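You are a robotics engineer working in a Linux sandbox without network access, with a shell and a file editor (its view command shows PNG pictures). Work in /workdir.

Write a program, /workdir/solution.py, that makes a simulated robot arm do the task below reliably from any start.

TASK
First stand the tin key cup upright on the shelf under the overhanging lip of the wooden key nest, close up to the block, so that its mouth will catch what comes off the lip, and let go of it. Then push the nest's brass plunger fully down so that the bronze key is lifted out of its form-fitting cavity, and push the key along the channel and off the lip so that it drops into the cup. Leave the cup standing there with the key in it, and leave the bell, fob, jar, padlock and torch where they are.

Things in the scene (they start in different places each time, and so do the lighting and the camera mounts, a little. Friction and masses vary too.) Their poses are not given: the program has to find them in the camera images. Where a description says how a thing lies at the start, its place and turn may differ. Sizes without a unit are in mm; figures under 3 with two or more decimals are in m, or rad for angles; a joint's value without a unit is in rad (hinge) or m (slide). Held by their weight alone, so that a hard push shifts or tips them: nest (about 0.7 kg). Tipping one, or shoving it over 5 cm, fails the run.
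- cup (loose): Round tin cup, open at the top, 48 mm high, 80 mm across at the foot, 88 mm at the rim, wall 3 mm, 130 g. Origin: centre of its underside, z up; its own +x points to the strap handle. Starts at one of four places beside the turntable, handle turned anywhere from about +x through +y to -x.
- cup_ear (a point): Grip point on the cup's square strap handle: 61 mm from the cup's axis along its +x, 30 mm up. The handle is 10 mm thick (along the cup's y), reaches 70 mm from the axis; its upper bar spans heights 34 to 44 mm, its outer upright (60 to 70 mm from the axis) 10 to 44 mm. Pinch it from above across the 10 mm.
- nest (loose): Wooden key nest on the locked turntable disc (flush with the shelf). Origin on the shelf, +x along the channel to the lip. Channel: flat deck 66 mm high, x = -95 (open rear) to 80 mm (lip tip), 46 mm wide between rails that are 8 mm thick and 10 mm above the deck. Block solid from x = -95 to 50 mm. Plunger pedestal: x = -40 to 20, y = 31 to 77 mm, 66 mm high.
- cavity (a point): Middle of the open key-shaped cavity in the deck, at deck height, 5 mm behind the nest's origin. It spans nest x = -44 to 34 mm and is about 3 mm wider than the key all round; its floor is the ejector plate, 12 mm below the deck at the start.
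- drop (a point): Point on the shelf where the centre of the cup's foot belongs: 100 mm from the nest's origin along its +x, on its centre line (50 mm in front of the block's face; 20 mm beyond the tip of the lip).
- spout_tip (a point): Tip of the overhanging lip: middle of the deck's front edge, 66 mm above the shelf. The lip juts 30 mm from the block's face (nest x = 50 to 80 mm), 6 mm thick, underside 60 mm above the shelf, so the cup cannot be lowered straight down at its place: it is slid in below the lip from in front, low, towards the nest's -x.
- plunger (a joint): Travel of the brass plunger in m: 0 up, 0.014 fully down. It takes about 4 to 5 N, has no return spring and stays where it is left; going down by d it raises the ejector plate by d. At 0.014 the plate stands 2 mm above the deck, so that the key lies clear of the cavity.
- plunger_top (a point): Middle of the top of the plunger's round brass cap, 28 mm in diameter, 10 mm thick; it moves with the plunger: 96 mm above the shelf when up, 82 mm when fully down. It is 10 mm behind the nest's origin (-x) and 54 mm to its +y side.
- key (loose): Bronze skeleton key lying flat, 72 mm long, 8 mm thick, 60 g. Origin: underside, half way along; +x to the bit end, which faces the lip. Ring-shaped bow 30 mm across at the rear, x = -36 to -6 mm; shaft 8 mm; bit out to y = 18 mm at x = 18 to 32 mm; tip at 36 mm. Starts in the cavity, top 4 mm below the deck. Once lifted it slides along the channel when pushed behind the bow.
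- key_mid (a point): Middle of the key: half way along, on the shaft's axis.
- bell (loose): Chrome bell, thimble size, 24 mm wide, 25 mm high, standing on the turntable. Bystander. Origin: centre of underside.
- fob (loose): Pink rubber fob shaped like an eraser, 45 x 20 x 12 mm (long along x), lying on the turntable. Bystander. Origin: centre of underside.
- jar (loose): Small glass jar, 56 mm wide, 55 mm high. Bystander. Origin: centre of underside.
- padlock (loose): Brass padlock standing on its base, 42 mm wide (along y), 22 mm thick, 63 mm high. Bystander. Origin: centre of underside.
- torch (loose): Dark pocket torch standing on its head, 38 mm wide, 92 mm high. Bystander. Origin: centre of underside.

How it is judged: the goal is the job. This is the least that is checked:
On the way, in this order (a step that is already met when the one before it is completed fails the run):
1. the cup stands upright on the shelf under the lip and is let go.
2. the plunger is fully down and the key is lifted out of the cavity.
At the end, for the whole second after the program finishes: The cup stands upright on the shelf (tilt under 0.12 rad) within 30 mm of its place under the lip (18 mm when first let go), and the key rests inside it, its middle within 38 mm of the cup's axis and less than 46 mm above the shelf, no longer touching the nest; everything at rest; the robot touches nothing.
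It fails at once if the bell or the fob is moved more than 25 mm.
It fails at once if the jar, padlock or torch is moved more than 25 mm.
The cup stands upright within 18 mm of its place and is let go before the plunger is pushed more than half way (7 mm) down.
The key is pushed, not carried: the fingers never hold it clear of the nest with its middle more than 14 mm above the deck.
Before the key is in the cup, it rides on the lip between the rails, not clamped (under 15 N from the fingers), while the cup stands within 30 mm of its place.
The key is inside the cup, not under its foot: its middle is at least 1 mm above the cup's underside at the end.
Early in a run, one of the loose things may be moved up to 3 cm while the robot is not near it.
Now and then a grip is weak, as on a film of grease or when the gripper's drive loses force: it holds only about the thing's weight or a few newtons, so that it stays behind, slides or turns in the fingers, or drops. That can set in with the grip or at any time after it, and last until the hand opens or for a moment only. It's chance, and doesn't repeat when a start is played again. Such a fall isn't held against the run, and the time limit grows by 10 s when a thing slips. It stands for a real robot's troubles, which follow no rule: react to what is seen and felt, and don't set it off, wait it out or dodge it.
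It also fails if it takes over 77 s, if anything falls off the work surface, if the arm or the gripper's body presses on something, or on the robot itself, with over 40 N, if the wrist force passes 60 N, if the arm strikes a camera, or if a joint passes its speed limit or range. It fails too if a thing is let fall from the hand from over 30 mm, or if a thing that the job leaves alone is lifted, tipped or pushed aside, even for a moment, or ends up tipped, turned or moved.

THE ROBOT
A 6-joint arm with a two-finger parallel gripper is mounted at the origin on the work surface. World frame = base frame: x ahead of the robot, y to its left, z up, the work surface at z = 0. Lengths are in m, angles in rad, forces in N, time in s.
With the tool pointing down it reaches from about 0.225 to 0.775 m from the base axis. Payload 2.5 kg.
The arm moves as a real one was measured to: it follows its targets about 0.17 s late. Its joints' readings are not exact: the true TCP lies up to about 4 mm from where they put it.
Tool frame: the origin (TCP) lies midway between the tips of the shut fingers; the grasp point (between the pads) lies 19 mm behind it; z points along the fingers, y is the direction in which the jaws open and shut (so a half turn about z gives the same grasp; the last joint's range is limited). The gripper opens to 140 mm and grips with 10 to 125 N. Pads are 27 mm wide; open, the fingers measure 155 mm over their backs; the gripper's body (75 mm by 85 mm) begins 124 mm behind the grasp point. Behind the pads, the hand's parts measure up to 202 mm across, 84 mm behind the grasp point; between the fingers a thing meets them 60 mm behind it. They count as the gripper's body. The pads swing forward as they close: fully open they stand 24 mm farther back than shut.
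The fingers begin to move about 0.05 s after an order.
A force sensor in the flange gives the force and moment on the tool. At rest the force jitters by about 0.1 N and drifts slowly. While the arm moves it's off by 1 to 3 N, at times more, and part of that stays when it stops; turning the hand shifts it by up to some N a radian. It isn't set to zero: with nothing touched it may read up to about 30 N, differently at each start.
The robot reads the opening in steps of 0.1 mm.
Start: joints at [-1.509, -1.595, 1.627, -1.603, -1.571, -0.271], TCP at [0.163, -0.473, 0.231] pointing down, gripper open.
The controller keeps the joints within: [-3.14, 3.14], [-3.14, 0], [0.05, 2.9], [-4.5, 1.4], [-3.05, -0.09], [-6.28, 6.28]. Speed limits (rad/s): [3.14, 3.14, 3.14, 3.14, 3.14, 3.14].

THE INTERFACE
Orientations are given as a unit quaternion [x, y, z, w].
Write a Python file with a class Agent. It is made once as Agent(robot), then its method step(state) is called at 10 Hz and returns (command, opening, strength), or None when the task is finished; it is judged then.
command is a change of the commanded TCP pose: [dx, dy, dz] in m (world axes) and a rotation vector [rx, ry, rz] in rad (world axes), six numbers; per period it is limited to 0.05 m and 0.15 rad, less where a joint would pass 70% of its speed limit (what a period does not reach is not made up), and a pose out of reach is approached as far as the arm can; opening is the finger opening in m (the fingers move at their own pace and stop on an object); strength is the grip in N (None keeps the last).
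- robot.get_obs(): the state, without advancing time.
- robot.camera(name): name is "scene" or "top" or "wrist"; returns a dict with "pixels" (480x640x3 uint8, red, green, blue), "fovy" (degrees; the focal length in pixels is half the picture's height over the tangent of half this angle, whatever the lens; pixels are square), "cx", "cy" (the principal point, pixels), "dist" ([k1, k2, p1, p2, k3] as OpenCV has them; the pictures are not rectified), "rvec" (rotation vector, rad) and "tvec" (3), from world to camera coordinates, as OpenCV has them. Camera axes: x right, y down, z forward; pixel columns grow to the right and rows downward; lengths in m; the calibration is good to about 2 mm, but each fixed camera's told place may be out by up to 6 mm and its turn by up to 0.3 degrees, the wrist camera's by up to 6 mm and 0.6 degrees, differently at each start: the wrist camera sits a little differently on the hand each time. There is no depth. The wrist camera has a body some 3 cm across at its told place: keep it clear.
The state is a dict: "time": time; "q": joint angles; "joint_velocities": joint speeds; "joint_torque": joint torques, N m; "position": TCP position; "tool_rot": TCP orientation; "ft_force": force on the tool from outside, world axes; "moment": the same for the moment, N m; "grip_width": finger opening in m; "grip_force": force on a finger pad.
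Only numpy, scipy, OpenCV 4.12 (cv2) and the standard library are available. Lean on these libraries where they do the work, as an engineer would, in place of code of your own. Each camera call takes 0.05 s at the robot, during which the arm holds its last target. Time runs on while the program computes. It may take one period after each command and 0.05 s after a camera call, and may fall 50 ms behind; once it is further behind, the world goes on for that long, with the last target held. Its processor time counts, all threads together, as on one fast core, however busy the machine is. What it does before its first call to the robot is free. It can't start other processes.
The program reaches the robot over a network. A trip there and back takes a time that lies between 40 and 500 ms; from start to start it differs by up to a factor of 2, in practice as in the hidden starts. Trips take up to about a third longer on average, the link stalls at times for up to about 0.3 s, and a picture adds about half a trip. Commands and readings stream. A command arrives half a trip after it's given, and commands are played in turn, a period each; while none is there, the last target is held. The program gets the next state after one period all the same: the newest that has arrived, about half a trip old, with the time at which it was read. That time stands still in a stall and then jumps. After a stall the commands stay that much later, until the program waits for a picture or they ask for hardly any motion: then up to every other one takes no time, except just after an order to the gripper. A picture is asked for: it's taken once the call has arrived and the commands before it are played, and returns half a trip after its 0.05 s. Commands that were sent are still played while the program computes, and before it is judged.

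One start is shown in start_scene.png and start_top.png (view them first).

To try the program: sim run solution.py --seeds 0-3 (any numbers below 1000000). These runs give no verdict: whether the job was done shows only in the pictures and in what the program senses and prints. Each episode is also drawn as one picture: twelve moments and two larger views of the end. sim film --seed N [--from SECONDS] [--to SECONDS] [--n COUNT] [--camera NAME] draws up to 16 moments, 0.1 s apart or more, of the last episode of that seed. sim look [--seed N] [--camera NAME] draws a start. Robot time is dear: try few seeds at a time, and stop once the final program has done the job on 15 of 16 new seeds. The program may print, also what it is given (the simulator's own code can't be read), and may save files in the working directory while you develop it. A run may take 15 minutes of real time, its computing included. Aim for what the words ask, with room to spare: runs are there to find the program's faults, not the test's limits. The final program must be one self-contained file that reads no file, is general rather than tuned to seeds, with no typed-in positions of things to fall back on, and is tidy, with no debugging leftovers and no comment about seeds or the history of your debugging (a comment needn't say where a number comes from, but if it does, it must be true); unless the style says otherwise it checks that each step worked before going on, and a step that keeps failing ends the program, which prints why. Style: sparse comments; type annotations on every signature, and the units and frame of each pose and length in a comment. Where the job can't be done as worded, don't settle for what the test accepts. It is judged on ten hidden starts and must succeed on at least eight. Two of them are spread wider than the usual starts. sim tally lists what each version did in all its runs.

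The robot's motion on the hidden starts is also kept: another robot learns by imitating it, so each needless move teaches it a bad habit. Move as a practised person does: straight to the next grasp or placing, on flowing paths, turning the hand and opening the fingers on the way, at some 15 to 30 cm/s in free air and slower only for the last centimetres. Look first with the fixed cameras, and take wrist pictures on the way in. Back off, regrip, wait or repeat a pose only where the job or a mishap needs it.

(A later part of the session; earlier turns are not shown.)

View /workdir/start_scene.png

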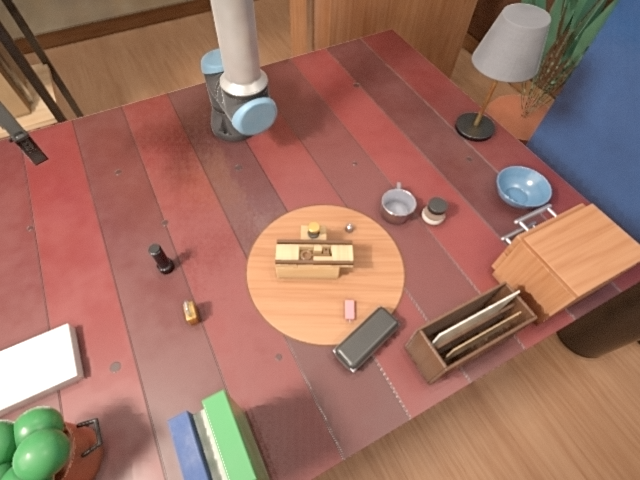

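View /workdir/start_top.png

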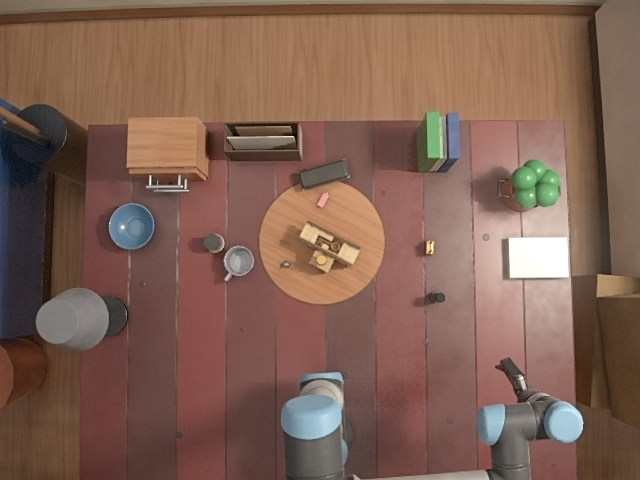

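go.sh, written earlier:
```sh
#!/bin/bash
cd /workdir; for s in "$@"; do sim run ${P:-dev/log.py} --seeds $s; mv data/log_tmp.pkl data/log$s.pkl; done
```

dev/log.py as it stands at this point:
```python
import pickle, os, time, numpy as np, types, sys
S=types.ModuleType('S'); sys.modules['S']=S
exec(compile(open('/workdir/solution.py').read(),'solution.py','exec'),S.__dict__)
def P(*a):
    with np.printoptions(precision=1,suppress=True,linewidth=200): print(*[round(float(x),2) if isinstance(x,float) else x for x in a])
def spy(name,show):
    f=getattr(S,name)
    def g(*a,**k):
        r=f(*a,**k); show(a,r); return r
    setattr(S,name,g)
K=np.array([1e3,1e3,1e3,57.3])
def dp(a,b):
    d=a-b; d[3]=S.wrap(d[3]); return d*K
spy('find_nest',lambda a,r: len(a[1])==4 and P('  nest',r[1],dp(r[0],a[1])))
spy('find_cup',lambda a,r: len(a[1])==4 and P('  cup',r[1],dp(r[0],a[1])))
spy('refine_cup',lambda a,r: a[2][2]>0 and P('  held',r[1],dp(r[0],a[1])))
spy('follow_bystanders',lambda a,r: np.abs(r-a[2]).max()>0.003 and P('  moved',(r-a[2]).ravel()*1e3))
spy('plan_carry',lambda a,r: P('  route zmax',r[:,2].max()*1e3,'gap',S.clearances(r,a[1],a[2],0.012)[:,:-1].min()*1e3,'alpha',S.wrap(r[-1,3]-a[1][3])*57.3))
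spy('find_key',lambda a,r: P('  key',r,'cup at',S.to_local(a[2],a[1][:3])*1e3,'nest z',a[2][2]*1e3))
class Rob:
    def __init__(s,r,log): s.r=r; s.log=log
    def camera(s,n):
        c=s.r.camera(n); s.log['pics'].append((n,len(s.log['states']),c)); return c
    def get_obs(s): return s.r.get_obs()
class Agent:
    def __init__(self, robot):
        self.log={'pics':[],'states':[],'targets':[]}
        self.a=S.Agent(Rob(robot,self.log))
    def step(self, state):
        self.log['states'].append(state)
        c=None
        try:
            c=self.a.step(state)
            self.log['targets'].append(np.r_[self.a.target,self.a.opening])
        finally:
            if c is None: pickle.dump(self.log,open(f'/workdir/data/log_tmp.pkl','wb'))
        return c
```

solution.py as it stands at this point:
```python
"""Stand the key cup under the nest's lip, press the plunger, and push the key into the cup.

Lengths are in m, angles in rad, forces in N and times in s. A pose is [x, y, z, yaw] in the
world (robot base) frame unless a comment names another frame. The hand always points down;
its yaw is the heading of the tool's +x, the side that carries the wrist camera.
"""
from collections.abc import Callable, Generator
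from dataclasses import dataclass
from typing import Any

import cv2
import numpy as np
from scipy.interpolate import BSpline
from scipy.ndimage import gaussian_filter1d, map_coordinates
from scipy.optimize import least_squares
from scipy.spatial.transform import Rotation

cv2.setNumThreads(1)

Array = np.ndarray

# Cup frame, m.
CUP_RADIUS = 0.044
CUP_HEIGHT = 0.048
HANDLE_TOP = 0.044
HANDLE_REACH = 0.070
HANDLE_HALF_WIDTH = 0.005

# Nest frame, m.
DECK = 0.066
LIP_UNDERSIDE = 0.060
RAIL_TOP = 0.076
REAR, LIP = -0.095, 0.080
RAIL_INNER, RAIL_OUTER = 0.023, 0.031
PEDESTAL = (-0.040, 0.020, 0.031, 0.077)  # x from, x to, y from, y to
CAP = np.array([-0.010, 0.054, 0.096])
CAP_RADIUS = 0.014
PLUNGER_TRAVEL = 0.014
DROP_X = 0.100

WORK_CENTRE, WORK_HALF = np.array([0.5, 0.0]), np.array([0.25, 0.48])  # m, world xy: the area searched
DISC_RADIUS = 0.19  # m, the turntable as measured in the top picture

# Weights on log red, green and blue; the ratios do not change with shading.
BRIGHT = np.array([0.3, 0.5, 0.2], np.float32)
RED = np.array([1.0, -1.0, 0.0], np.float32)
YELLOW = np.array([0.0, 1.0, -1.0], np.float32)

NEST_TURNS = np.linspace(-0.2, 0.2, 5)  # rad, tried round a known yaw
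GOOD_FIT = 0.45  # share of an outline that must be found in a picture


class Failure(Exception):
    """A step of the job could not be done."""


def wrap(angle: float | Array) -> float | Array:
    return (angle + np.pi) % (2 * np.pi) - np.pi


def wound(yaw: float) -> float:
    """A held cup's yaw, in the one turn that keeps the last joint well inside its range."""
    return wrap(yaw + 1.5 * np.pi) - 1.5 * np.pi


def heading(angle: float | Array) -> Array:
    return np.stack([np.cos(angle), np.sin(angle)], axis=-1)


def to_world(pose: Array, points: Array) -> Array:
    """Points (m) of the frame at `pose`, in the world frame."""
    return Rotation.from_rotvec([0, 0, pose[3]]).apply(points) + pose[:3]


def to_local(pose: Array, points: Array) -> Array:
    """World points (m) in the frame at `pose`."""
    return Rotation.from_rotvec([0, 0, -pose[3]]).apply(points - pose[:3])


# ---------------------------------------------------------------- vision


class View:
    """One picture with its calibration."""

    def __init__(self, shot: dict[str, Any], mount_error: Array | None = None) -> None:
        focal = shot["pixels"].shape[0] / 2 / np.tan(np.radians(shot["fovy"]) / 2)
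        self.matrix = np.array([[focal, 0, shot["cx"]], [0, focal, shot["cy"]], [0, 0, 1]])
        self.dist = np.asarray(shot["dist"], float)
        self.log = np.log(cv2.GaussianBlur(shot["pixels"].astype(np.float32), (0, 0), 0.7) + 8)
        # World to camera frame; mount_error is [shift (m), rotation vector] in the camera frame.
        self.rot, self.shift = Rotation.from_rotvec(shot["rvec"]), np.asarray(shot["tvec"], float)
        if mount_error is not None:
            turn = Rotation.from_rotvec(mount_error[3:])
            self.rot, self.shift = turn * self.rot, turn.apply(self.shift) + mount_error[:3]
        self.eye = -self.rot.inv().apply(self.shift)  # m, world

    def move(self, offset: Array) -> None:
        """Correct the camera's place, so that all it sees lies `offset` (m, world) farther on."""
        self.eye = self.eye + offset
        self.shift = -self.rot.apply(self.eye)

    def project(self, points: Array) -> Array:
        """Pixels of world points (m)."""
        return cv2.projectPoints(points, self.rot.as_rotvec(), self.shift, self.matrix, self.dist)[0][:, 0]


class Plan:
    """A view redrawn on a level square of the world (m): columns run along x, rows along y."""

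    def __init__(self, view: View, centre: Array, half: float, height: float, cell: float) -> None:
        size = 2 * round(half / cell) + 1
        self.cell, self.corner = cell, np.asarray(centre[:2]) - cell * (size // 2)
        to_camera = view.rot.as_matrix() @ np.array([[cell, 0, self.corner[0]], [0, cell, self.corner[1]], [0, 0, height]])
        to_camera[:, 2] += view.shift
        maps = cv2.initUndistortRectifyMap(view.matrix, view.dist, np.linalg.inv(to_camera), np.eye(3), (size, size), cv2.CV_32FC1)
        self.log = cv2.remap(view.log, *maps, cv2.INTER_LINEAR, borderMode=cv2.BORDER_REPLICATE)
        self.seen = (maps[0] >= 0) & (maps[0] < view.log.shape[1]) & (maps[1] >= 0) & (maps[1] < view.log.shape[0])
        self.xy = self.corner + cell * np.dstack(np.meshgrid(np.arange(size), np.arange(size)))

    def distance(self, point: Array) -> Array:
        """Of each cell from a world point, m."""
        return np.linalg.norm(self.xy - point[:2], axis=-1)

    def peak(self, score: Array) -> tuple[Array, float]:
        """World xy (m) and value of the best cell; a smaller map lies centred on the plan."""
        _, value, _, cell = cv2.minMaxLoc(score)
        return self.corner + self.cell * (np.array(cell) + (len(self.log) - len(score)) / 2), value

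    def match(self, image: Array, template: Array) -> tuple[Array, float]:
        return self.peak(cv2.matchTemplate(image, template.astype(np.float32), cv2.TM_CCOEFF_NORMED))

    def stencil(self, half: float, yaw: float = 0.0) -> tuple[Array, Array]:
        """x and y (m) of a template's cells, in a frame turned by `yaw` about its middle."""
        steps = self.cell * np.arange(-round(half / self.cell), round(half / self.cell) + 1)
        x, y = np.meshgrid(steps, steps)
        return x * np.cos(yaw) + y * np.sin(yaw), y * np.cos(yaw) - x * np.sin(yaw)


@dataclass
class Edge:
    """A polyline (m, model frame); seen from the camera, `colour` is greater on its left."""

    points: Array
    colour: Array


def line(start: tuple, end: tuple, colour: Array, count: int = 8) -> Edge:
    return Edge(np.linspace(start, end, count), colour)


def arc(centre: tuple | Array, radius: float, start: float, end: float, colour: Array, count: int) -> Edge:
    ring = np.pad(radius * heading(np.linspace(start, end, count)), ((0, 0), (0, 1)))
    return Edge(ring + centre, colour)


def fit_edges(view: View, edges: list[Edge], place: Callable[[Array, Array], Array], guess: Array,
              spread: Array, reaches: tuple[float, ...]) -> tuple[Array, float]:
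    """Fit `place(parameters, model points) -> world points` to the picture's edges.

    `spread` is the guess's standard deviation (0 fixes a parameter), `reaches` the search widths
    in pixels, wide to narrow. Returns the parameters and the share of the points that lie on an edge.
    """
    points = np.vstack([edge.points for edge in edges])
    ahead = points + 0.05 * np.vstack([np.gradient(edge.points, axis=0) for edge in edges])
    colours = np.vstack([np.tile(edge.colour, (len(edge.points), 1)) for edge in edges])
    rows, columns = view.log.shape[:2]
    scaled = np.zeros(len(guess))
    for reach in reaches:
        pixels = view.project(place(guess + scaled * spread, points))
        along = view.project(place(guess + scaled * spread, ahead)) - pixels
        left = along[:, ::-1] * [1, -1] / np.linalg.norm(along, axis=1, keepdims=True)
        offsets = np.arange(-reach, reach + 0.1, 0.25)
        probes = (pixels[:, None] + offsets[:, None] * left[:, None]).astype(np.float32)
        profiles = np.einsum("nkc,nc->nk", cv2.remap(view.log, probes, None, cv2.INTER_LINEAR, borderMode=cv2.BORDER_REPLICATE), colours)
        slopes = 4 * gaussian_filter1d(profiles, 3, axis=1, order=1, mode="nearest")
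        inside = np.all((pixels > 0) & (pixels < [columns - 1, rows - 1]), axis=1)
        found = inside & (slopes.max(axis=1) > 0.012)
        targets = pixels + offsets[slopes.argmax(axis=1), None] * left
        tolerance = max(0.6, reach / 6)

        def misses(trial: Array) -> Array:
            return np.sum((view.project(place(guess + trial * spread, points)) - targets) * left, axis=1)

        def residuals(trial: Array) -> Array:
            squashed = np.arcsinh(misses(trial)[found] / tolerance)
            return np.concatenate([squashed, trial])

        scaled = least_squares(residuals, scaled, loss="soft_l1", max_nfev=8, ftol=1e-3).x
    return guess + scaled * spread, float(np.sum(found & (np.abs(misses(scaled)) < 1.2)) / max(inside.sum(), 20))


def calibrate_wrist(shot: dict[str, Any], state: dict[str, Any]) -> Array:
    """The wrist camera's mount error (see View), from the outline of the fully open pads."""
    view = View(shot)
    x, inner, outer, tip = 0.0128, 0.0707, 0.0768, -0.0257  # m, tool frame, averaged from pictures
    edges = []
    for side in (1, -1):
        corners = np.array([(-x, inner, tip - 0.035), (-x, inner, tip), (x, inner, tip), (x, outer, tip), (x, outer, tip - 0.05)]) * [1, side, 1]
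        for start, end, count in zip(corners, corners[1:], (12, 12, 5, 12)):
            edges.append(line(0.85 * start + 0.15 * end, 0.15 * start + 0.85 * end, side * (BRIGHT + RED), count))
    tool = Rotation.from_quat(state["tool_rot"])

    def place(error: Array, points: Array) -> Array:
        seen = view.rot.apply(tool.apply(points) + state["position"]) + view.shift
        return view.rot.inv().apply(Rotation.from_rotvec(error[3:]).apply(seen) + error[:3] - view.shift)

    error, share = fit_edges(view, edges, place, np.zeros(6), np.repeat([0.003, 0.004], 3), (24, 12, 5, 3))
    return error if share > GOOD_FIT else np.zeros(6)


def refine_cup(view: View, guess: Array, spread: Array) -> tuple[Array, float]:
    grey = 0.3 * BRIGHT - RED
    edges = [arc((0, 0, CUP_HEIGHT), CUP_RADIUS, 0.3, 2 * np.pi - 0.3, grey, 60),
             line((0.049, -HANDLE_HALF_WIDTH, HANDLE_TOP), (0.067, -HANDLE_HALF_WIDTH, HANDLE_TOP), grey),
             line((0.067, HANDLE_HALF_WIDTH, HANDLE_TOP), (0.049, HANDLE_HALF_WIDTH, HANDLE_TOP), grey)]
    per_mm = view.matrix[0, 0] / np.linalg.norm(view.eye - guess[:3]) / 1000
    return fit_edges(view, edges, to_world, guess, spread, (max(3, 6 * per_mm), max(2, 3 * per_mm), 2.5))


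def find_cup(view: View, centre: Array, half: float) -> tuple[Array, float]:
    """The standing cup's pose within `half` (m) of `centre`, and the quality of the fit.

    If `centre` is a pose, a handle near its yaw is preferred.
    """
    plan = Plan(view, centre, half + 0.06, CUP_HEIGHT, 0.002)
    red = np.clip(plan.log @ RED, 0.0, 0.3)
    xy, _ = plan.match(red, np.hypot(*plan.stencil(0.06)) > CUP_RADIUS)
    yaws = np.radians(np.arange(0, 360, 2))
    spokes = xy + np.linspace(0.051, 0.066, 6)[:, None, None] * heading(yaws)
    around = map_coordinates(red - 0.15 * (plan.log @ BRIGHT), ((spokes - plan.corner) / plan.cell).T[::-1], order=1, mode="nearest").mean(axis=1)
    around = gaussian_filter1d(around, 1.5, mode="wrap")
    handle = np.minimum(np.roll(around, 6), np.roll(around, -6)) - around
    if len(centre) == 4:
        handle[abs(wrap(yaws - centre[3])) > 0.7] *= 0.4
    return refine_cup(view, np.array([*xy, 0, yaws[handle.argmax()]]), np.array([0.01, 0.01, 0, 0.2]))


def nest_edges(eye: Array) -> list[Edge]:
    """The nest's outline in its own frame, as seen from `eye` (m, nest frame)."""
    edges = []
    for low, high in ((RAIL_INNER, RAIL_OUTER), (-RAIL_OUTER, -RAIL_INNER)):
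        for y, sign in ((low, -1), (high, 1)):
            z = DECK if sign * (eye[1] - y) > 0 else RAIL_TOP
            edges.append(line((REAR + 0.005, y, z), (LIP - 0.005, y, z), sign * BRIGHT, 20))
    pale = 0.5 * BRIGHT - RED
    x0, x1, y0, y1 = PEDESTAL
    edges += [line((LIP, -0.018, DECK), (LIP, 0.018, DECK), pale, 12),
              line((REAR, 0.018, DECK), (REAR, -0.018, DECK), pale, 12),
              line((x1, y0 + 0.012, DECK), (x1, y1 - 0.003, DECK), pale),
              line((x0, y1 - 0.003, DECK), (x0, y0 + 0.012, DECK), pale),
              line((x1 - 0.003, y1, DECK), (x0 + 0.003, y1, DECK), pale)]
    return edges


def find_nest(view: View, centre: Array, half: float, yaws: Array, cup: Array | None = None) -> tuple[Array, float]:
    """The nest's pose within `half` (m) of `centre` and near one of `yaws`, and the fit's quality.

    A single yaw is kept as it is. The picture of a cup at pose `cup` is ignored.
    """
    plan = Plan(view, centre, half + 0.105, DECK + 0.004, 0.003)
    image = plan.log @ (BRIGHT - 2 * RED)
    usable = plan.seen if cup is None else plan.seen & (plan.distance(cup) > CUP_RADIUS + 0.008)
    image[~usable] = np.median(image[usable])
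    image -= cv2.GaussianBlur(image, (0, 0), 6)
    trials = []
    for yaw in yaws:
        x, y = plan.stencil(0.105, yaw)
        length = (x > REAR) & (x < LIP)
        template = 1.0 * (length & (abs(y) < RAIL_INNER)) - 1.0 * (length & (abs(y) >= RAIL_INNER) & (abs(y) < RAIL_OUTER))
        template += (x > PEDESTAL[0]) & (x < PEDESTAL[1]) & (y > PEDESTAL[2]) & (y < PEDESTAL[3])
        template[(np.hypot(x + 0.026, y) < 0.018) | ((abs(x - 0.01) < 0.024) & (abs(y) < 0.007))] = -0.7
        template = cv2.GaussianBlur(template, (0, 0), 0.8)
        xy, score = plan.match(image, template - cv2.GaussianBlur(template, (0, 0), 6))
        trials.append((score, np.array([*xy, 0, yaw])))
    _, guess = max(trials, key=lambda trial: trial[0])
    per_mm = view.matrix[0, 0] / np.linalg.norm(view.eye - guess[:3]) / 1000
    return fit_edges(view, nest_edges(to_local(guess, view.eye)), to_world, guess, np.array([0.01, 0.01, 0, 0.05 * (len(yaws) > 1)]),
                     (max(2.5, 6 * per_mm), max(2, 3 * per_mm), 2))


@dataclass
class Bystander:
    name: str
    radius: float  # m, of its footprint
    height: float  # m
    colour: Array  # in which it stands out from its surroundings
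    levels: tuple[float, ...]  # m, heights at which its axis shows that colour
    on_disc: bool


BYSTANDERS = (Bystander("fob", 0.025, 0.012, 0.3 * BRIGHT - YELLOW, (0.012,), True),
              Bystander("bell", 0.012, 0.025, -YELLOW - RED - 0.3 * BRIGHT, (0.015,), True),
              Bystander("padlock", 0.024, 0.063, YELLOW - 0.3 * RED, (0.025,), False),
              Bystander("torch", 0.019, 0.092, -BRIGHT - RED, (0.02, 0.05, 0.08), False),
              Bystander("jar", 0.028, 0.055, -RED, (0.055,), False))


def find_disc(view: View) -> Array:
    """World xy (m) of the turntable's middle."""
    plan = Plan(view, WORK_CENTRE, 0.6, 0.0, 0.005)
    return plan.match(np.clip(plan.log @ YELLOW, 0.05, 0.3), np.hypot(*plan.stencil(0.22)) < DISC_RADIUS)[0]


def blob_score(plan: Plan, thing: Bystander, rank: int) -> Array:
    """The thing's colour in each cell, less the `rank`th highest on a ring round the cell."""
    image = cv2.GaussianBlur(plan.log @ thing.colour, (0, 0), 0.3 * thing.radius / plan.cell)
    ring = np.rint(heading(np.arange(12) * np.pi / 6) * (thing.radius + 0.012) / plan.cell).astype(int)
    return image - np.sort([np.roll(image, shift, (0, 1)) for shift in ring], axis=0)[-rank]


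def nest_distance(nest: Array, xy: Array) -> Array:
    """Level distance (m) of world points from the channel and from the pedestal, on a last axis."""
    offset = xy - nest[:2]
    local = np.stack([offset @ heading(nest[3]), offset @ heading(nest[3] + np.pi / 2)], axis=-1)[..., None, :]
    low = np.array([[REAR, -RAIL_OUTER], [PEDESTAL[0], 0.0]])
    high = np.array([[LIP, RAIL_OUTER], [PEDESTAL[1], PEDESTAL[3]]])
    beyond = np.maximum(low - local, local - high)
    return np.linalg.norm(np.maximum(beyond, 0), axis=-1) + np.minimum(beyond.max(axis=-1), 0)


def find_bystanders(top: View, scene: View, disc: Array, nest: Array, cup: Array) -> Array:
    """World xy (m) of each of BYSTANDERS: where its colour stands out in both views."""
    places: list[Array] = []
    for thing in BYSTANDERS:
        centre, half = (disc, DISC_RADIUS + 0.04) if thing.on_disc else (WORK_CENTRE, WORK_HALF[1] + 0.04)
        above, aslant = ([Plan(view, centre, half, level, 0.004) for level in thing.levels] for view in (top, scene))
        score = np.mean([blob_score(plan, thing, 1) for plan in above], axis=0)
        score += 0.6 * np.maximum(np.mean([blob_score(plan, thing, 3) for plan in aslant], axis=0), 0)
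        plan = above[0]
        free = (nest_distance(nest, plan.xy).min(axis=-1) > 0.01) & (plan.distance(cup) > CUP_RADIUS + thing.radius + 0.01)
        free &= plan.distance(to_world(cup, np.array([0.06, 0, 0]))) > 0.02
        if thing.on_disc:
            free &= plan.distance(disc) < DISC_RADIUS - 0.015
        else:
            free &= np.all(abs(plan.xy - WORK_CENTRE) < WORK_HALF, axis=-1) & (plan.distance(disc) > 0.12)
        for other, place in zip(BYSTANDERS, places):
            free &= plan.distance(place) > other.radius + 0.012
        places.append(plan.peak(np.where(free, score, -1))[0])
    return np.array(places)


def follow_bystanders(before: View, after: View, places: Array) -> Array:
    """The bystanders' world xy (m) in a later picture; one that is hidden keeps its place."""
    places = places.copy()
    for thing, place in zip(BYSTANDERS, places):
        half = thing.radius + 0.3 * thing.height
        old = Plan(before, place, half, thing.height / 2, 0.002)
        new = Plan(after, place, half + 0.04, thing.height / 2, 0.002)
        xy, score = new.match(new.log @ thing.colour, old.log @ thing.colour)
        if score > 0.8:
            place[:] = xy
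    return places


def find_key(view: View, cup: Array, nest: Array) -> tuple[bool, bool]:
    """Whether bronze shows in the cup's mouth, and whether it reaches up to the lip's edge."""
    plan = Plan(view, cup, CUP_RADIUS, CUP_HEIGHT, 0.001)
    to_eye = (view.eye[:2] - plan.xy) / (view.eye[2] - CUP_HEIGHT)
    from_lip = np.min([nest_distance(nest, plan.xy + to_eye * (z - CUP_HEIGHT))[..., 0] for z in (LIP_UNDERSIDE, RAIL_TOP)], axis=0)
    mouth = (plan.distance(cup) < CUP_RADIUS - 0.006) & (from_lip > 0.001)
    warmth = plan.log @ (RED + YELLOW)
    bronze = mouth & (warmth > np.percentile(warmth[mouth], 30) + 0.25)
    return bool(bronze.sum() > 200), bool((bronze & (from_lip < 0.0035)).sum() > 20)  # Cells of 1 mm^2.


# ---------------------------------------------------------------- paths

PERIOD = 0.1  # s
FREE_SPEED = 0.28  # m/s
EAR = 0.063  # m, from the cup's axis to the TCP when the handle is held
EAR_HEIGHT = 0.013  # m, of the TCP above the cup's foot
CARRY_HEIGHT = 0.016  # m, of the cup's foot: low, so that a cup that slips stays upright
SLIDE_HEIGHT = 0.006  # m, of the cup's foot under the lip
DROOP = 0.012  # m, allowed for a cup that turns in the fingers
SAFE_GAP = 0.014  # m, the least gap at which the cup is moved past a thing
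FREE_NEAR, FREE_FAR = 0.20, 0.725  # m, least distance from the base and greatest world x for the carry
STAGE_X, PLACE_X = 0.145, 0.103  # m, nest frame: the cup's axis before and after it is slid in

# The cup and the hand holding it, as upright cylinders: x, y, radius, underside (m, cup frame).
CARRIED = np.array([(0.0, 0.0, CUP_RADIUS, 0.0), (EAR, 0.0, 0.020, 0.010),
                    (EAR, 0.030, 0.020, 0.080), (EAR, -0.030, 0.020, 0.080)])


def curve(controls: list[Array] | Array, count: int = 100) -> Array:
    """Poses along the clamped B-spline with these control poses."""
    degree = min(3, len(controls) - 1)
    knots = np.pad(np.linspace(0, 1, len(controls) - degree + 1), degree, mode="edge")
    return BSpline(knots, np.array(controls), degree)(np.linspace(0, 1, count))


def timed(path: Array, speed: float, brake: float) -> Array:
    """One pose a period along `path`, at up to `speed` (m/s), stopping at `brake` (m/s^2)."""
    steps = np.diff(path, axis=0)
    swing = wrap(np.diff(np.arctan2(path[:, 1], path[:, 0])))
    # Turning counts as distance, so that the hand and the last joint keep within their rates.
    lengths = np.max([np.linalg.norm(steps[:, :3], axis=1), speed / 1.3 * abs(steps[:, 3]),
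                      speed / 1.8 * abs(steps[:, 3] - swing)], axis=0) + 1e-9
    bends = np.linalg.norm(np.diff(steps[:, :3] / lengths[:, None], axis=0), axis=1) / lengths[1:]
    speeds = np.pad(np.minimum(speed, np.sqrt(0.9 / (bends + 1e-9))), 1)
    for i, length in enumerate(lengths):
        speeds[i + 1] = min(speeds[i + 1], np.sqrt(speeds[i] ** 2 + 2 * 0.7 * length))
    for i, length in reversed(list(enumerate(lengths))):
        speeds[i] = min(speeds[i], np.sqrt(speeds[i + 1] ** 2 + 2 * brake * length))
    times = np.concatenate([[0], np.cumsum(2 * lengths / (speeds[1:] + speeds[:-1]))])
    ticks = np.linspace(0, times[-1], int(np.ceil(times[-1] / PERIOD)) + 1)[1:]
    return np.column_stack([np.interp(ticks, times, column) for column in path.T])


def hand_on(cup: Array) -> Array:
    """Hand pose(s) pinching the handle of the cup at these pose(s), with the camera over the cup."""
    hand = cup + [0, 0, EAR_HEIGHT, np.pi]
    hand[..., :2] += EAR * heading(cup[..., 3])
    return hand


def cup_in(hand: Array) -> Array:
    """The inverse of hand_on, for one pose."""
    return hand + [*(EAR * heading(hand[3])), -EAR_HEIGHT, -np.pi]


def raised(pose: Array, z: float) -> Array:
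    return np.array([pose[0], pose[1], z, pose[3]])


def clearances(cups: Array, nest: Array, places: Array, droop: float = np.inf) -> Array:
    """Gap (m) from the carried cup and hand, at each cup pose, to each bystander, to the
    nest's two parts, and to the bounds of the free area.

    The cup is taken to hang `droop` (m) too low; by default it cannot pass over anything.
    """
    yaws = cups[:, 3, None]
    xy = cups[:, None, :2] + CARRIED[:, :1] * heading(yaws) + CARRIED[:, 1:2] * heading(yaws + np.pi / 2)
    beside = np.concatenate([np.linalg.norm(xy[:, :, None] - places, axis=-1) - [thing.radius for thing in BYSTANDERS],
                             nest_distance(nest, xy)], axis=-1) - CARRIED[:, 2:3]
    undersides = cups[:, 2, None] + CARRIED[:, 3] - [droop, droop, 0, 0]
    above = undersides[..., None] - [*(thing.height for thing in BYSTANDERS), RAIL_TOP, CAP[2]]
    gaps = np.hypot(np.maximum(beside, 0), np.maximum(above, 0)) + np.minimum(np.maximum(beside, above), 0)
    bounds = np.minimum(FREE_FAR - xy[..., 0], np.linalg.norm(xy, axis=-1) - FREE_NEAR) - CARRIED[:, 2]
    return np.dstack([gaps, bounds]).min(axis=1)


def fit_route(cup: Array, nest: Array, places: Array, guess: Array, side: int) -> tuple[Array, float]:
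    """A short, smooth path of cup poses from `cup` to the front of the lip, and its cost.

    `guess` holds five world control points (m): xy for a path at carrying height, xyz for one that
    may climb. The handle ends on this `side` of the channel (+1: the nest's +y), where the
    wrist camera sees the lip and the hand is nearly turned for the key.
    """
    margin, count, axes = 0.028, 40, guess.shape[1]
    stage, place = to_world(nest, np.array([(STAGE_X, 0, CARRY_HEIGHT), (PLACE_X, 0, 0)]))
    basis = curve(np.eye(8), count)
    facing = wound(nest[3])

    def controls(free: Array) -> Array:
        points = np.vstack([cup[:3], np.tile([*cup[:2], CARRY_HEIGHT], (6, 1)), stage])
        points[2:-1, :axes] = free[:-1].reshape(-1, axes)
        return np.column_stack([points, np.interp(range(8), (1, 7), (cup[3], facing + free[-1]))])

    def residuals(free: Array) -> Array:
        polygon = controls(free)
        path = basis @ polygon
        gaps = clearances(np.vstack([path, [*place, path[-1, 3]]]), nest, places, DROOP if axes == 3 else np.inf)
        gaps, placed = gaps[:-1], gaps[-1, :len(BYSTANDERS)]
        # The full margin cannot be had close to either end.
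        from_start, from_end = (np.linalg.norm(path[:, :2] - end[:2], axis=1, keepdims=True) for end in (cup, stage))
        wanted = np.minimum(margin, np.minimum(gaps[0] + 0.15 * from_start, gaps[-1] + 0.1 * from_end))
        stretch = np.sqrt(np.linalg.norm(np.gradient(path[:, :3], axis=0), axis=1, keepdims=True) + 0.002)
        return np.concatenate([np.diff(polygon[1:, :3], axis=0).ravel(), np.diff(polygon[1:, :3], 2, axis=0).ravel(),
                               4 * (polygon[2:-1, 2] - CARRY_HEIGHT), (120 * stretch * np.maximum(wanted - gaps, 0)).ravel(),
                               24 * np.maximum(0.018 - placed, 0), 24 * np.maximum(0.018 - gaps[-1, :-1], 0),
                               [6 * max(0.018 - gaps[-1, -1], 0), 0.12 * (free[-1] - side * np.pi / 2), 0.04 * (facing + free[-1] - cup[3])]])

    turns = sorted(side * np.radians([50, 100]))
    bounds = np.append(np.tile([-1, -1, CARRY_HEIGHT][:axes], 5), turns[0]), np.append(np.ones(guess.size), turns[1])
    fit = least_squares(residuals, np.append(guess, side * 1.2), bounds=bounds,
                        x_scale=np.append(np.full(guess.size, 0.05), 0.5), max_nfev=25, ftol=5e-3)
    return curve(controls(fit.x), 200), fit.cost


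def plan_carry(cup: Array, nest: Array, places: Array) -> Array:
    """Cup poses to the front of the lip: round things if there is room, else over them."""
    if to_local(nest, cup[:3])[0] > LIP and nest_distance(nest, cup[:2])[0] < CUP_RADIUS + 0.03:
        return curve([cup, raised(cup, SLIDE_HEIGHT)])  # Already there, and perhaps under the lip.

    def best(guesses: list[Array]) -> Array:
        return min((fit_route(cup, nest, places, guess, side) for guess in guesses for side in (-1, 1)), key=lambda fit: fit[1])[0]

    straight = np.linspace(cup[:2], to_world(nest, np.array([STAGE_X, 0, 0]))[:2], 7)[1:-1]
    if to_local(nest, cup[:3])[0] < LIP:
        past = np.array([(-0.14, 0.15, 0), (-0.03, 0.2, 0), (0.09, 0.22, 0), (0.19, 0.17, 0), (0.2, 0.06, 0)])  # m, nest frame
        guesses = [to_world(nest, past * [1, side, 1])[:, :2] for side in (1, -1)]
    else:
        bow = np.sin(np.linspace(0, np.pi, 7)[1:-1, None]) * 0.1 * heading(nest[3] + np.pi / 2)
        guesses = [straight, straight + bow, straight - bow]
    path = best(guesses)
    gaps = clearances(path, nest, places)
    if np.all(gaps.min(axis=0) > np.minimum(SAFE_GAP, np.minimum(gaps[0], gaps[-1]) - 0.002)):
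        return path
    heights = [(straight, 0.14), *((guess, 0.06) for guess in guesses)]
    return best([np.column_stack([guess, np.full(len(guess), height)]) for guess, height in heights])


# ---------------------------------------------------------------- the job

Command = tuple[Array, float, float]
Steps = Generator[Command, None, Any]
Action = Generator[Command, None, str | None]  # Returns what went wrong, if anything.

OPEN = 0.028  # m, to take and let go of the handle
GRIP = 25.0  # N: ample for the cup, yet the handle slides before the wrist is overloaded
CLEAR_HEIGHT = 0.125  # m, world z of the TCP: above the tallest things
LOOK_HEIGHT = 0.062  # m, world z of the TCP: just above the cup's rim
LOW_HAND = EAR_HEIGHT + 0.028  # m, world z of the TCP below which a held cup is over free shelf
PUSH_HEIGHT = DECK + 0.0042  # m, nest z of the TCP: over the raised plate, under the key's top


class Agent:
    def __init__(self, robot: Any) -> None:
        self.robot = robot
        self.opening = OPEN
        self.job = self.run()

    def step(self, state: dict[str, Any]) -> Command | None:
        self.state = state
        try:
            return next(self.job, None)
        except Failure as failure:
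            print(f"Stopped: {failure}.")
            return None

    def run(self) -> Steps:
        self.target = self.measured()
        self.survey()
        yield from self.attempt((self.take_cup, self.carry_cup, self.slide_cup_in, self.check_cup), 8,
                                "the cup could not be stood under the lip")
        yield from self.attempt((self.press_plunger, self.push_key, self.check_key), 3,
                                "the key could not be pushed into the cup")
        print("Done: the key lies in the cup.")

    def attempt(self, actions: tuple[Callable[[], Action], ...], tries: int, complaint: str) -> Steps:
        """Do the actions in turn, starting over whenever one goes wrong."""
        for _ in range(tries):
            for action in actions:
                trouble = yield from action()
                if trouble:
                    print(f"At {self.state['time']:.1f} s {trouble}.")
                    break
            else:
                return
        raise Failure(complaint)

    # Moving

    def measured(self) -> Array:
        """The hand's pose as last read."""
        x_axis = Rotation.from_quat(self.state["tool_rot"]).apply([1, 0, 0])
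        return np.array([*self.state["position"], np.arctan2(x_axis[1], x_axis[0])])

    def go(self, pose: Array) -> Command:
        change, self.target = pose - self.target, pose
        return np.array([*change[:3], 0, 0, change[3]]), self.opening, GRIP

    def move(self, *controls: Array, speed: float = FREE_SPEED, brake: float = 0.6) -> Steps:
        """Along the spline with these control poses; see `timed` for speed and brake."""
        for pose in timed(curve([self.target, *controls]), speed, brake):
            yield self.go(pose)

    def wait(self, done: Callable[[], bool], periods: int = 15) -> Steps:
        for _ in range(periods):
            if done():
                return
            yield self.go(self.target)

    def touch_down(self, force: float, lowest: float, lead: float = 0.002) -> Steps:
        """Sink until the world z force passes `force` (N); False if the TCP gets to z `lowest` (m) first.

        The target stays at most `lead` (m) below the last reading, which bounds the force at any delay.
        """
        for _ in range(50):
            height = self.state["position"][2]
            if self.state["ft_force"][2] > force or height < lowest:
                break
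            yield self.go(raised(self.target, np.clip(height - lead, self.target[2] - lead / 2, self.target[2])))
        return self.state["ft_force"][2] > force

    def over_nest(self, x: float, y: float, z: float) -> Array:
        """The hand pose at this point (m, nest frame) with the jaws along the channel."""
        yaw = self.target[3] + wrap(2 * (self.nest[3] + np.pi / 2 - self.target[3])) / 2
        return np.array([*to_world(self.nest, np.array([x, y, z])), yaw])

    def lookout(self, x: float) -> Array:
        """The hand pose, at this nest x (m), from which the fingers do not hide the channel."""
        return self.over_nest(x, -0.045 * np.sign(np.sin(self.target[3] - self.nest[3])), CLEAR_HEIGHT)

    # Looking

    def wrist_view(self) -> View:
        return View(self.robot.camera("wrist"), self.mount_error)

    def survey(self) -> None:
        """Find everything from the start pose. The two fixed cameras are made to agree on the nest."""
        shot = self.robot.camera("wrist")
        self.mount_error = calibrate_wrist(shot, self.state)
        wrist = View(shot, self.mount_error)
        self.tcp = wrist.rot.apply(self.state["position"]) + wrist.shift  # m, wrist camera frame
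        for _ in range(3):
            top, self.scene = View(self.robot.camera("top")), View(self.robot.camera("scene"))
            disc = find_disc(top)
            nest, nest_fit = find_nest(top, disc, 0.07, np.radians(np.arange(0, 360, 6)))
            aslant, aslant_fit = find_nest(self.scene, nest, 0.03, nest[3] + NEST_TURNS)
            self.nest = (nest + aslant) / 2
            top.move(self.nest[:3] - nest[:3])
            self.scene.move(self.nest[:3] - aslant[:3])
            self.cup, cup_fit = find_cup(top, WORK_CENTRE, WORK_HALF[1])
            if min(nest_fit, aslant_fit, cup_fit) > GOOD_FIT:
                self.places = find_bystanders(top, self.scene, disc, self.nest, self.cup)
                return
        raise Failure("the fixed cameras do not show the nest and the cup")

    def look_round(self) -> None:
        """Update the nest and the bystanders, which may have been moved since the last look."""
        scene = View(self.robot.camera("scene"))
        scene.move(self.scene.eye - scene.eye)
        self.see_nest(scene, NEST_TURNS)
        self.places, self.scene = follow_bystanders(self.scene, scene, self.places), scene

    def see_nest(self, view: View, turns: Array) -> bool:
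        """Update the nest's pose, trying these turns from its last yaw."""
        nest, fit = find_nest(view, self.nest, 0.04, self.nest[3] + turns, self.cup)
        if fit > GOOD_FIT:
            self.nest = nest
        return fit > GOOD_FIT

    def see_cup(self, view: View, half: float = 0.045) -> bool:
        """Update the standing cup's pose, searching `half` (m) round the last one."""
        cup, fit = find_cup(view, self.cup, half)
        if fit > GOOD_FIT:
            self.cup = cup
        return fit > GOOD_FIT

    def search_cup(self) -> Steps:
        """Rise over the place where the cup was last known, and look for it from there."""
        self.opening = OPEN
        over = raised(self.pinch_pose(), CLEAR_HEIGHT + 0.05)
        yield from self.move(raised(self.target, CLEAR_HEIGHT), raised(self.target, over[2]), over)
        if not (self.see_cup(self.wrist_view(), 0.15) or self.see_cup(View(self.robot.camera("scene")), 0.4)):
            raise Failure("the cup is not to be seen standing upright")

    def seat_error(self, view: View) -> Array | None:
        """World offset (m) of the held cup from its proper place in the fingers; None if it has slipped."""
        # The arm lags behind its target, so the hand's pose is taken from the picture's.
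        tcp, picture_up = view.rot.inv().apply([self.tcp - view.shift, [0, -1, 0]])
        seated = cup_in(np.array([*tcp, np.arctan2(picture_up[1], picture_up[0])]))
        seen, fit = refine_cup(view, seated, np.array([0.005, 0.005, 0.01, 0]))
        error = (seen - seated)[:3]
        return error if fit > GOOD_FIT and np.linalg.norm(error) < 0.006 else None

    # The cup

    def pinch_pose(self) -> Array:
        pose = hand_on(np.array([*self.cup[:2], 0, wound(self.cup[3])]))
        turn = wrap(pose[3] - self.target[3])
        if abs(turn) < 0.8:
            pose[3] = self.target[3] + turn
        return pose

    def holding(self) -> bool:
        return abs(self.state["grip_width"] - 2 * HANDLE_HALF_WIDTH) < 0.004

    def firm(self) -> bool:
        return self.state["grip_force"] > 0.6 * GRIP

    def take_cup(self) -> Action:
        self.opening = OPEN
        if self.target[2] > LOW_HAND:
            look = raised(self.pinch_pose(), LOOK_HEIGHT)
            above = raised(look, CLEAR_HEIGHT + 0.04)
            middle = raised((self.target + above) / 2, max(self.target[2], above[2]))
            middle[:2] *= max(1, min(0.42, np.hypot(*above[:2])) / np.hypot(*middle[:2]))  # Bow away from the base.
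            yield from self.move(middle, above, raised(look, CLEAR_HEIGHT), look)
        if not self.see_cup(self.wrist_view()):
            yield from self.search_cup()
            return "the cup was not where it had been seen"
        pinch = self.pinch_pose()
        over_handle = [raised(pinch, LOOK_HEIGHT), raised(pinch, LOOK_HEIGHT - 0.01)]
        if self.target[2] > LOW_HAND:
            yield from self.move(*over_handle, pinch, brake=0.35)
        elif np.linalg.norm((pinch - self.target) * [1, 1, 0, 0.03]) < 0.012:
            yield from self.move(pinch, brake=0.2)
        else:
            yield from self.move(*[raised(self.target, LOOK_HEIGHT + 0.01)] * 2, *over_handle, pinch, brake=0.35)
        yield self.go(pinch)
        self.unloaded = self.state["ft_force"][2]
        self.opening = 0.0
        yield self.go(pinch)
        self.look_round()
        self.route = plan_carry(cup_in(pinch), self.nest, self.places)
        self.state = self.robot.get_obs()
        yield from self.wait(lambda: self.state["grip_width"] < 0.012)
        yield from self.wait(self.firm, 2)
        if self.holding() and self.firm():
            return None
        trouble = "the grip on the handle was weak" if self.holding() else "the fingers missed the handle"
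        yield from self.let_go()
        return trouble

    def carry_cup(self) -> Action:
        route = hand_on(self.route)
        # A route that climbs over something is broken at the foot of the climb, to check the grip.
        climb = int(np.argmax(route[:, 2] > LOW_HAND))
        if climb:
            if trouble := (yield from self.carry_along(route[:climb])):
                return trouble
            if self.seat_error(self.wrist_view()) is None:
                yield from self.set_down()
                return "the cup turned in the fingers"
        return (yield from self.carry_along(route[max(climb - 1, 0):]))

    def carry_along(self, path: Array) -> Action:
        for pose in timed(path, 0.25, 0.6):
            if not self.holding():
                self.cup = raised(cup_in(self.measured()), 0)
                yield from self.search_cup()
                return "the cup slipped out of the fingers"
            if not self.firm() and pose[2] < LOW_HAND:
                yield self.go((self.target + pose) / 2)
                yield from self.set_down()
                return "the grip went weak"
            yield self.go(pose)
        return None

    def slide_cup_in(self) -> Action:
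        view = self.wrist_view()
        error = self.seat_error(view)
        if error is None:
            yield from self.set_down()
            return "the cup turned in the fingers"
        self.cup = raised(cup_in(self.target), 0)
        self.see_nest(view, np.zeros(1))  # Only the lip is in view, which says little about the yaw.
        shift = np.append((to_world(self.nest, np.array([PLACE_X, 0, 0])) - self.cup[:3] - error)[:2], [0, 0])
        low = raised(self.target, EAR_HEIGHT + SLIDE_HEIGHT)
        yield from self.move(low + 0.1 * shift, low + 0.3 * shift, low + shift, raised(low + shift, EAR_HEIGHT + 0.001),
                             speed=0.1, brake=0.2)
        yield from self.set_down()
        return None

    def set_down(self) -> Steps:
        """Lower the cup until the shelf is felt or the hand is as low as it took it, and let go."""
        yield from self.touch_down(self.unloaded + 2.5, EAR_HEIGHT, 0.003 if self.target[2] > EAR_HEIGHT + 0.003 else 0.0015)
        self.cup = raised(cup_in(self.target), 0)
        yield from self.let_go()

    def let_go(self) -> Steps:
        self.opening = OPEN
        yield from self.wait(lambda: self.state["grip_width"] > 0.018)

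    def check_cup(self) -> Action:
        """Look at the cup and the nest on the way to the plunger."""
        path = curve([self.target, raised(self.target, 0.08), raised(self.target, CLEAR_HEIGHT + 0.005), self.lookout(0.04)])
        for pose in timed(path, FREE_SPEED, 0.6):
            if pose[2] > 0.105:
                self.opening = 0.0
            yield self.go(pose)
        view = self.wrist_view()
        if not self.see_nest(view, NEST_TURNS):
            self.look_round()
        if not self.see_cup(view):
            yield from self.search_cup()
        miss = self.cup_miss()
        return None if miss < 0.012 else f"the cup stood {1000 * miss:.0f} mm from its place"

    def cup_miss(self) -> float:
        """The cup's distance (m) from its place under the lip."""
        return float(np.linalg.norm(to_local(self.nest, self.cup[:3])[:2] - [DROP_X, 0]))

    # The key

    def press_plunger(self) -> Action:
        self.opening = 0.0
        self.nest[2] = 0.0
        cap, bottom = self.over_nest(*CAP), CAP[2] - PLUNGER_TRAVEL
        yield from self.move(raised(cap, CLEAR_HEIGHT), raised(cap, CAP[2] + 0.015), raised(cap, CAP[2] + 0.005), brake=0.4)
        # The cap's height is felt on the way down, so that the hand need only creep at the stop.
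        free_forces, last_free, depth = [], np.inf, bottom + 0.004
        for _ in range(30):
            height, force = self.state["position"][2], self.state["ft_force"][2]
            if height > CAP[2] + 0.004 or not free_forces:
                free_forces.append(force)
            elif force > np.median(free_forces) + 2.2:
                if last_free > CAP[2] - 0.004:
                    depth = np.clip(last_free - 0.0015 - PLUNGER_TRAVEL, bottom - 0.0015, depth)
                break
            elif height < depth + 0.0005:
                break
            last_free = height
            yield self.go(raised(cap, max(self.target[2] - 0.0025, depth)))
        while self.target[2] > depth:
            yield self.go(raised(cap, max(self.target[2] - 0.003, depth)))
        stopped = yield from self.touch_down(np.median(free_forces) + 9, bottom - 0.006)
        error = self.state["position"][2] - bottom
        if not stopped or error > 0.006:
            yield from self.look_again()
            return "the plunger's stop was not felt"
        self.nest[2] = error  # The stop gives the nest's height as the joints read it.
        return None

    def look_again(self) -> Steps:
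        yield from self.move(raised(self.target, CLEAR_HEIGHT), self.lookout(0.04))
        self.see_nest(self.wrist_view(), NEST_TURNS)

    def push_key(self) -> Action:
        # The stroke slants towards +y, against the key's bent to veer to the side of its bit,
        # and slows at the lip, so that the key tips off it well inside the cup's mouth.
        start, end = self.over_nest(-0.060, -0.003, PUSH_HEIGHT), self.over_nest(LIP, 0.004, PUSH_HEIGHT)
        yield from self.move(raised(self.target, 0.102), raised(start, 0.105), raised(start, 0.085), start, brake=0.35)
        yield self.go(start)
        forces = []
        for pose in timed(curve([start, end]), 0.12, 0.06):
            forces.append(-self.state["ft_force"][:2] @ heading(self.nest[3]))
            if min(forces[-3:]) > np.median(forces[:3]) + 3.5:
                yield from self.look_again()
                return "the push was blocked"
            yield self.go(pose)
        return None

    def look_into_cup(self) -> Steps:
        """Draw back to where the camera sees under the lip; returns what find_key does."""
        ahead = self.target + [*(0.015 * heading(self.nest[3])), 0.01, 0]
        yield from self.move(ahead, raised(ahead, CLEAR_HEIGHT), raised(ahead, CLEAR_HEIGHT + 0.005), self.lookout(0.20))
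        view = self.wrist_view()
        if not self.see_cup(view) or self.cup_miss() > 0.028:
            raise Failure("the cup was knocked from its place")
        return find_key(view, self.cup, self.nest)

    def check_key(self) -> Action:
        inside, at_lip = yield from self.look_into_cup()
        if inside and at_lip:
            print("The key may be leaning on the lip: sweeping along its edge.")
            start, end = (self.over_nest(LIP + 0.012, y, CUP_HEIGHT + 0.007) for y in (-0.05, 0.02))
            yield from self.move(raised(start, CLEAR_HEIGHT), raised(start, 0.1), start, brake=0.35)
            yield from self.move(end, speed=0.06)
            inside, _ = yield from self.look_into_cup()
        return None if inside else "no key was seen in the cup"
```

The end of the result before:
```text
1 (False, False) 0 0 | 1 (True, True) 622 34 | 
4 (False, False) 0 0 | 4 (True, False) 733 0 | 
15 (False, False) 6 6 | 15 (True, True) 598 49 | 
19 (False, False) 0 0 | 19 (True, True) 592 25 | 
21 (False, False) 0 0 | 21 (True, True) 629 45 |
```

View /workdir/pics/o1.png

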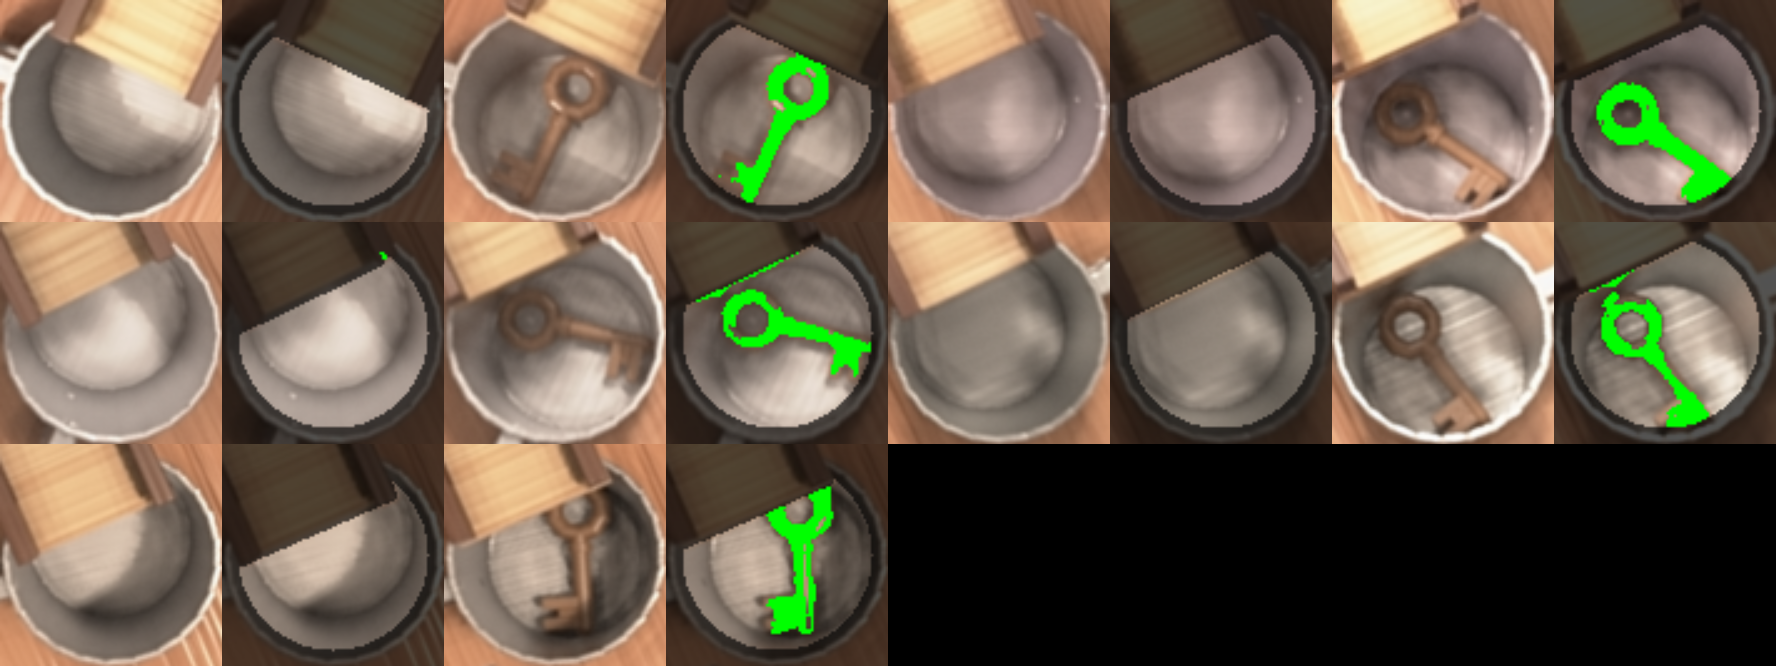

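```bash
cd /workdir; python3 - <<'E'
s=open('solution.py').read()
def rep(a,b):
    global s
    assert s.count(a)==1,a
    s=s.replace(a,b)
a=s.index("def find_key"); b=s.index("# ---------------------------------------------------------------- paths")
s=s[:a]+'''def find_key(view: View, cup: Array, nest: Array) -> tuple[float, float]:
    """Area (m^2) of bronze in the cup's mouth, and how far (m) from the axis it reaches, away from the lip."""
    plan = Plan(view, cup, CUP_RADIUS, CUP_HEIGHT, 0.001)

    def sight_lines(z: float) -> Array:
        """World xy (m) at height z of the line of sight through each cell."""
        return plan.xy + (view.eye[:2] - plan.xy) * (z - CUP_HEIGHT) / (view.eye[2] - CUP_HEIGHT)

    from_lip = np.min([nest_distance(nest, sight_lines(z))[..., 0] for z in (LIP_UNDERSIDE, RAIL_TOP)], axis=0)
    mouth = (plan.distance(cup) < CUP_RADIUS - 0.005) & (from_lip > 0.004)
    warmth = plan.log @ (RED + YELLOW)
    bronze = mouth & (warmth > np.percentile(warmth[mouth], 30) + 0.2)
    bronze = cv2.morphologyEx(bronze.astype(np.uint8), cv2.MORPH_OPEN, np.ones((3, 3))) > 0
    radii = np.linalg.norm(sight_lines(0.007) - cup[:2], axis=-1)
    return bronze.sum() * plan.cell ** 2, radii[bronze & (from_lip > 0.015)].max(initial=0)


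'''+s[b:]
rep('''"""Draw back to where the camera sees under the lip; returns what find_key does."""''','''"""Draw back to where the camera sees the cup's floor; returns what find_key does."""''')
rep("self.lookout(0.20)","self.lookout(0.14)")
a=s.index("    def check_key")
s=s[:a]+'''    def check_key(self) -> Action:
        area, reach = yield from self.look_into_cup()
        # A key that lies flat spans the cup's floor. One that does not is swept off the lip's edge.
        if area > KEY_AREA and reach < 0.027:
            print("The key seems to lean on the lip.")
            start, end = (self.over_nest(LIP + 0.012, y, CUP_HEIGHT + 0.007) for y in (-0.05, 0.02))
            yield from self.move(raised(start, CLEAR_HEIGHT), raised(start, 0.1), start, brake=0.35)
            yield from self.move(end, speed=0.06)
            area, _ = yield from self.look_into_cup()
        return None if area > KEY_AREA else "no key was seen in the cup"
'''
rep("PUSH_HEIGHT = DECK","KEY_AREA = 150e-6  # m^2, the least bronze that counts as the key\nPUSH_HEIGHT = DECK")
open('solution.py','w').write(s)
s=open('dev/log.py').read()
s=s.replace("P('  key',r,","P('  key',r[0]*1e6,r[1]*1e3,")
open('dev/log.py','w').write(s)
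E
dev/go.sh 11 30 31 32 2>&1 | grep -v "^1 run"
```

```text
seed 11: ran (19.7 s, 0.5 s of it while the program computed)
  peaks (forces smoothed over 0.04 s; joint_speed as a share of its limit): {'wrist_N': 20.48, 'joint_speed': 0.46}
  printed:
      nest 0.82 [ 4.7 -3.   0.  -0.1]
      cup 0.89 [-5.9 30.6  0.   1.9]
      nest 0.8 [ 0.2  0.1  0.  -0. ]
      route zmax 16.0 gap 1.77 alpha 50.0
      held 0.83 [ 0.  -0.6 -1.3  0. ]
      nest 0.71 [5.1 3.9 0.  0. ]
      nest 0.57 [ 1.1 -1.3  0.  -0. ]
      cup 0.78 [ 0.  -1.1  0.   0.2]
      cup 0.74 [-1.9  1.2  0.  -0.7]
      key 786.0 37.0 cup at [103.4   3.7  -0.1] nest z 0.09
    Done: the key lies in the cup.
seed 11 drawn, picture: /workdir/pics/film_34_11.png
seed 30: ran (19.94 s, 0.66 s of it while the program computed)
  peaks (forces smoothed over 0.04 s; joint_speed as a share of its limit): {'wrist_N': 22.77, 'joint_speed': 0.24}
  printed:
      nest 0.87 [ 9.1  1.5  0.  -0.1]
      cup 0.91 [0.8 3.  0.  0.3]
      nest 0.88 [-0.   0.2  0.  -0.2]
      route zmax 87.75 gap -1.93 alpha 85.52
      held 0.8 [-0.4 -0.2  1.3  0. ]
      held 0.75 [-0.5 -0.3  0.6  0. ]
      nest 0.61 [0.1 2.5 0.  0. ]
      nest 0.7 [ 1.  -0.9  0.  -0.3]
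      cup 0.76 [1.3 0.9 0.  0.8]
      cup 0.79 [-1.2  0.3  0.  -0.3]
      key 674.0 34.61 cup at [105.4   0.6  -0.5] nest z 0.46
    Done: the key lies in the cup.
seed 30 drawn, picture: /workdir/pics/film_35_30.png
seed 31: ran (24.65 s, 0.36 s of it while the program computed)
  peaks (forces smoothed over 0.04 s; joint_speed as a share of its limit): {'wrist_N': 18.24, 'joint_speed': 0.52}
  printed:
      nest 0.88 [-13.1  -3.5   0.    0.6]
      cup 0.96 [-15.6  10.5   0.   -0.5]
      nest 0.84 [-0.2  0.4  0.   0.3]
      route zmax 16.0 gap 21.0 alpha 64.26
      held 0.83 [-0.4 -0.3 -0.7  0. ]
      nest 0.57 [-16.    2.6   0.    0. ]
      nest 0.71 [18.4 -0.9  0.  -0.2]
      cup 0.78 [ 0.9  0.1  0.  -0. ]
    At 11.2 s the cup stood 18 mm from its place.
      cup 0.78 [-0.5 -0.2  0.   0.1]
      nest 0.92 [-2.3 -1.8  0.   0.3]
      route zmax 6.0 gap -18.59 alpha 64.27
      held 0.63 [-0.2 -0.5 -1.   0. ]
      nest 0.46 [-12.3   2.9   0.    0. ]
      nest 0.7 [ 7.5 -0.8  0.  -0.2]
      cup 0.78 [ 0.9 -0.1  0.   0.1]
      cup 0.64 [-1.4 -0.7  0.   0.1]
      key 798.0 37.49 cup at [103.3   8.4  -0.6] nest z 0.63
    Done: the key lies in the cup.
seed 31 drawn, picture: /workdir/pics/film_36_31.png
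seed 32: ran (20.97 s, 0.35 s of it while the program computed)
  peaks (forces smoothed over 0.04 s; joint_speed as a share of its limit): {'wrist_N': 21.23, 'joint_speed': 0.28}
  printed:
      nest 0.85 [ -2.1 -10.4   0.   -0.3]
      cup 0.97 [24.8  5.2  0.  -0.7]
      nest 0.78 [-0.2  0.4  0.   0. ]
      moved [ 0.  0.  2. -4.  0.  0.  0.  0.  0.  0.]
      route zmax 16.0 gap 21.0 alpha 87.47
      held 0.71 [ -0.4  -0.1 -11.5   0. ]
    At 9.2 s the cup turned in the fingers.
      cup 0.88 [-0.6 -0.1  0.  -0.8]
      nest 0.82 [ 0.   0.6  0.  -0.4]
      moved [ 0.  0. -2.  4.  0.  0.  0.  0.  0.  0.]
      route zmax 6.0 gap 20.17 alpha 87.06
      held 0.8 [-0.  -0.2 -1.   0. ]
      nest 0.73 [ 1.2 -2.6  0.   0. ]
      nest 0.68 [ 1.2 -0.   0.   0.2]
      cup 0.79 [0.9 1.1 0.  0.1]
      cup 0.8 [-1.5  1.3  0.  -1. ]
      key 663.0 35.89 cup at [105.3   1.9  -0.6] nest z 0.55
    Done: the key lies in the cup.
seed 32 drawn, picture: /workdir/pics/film_37_32.png
```

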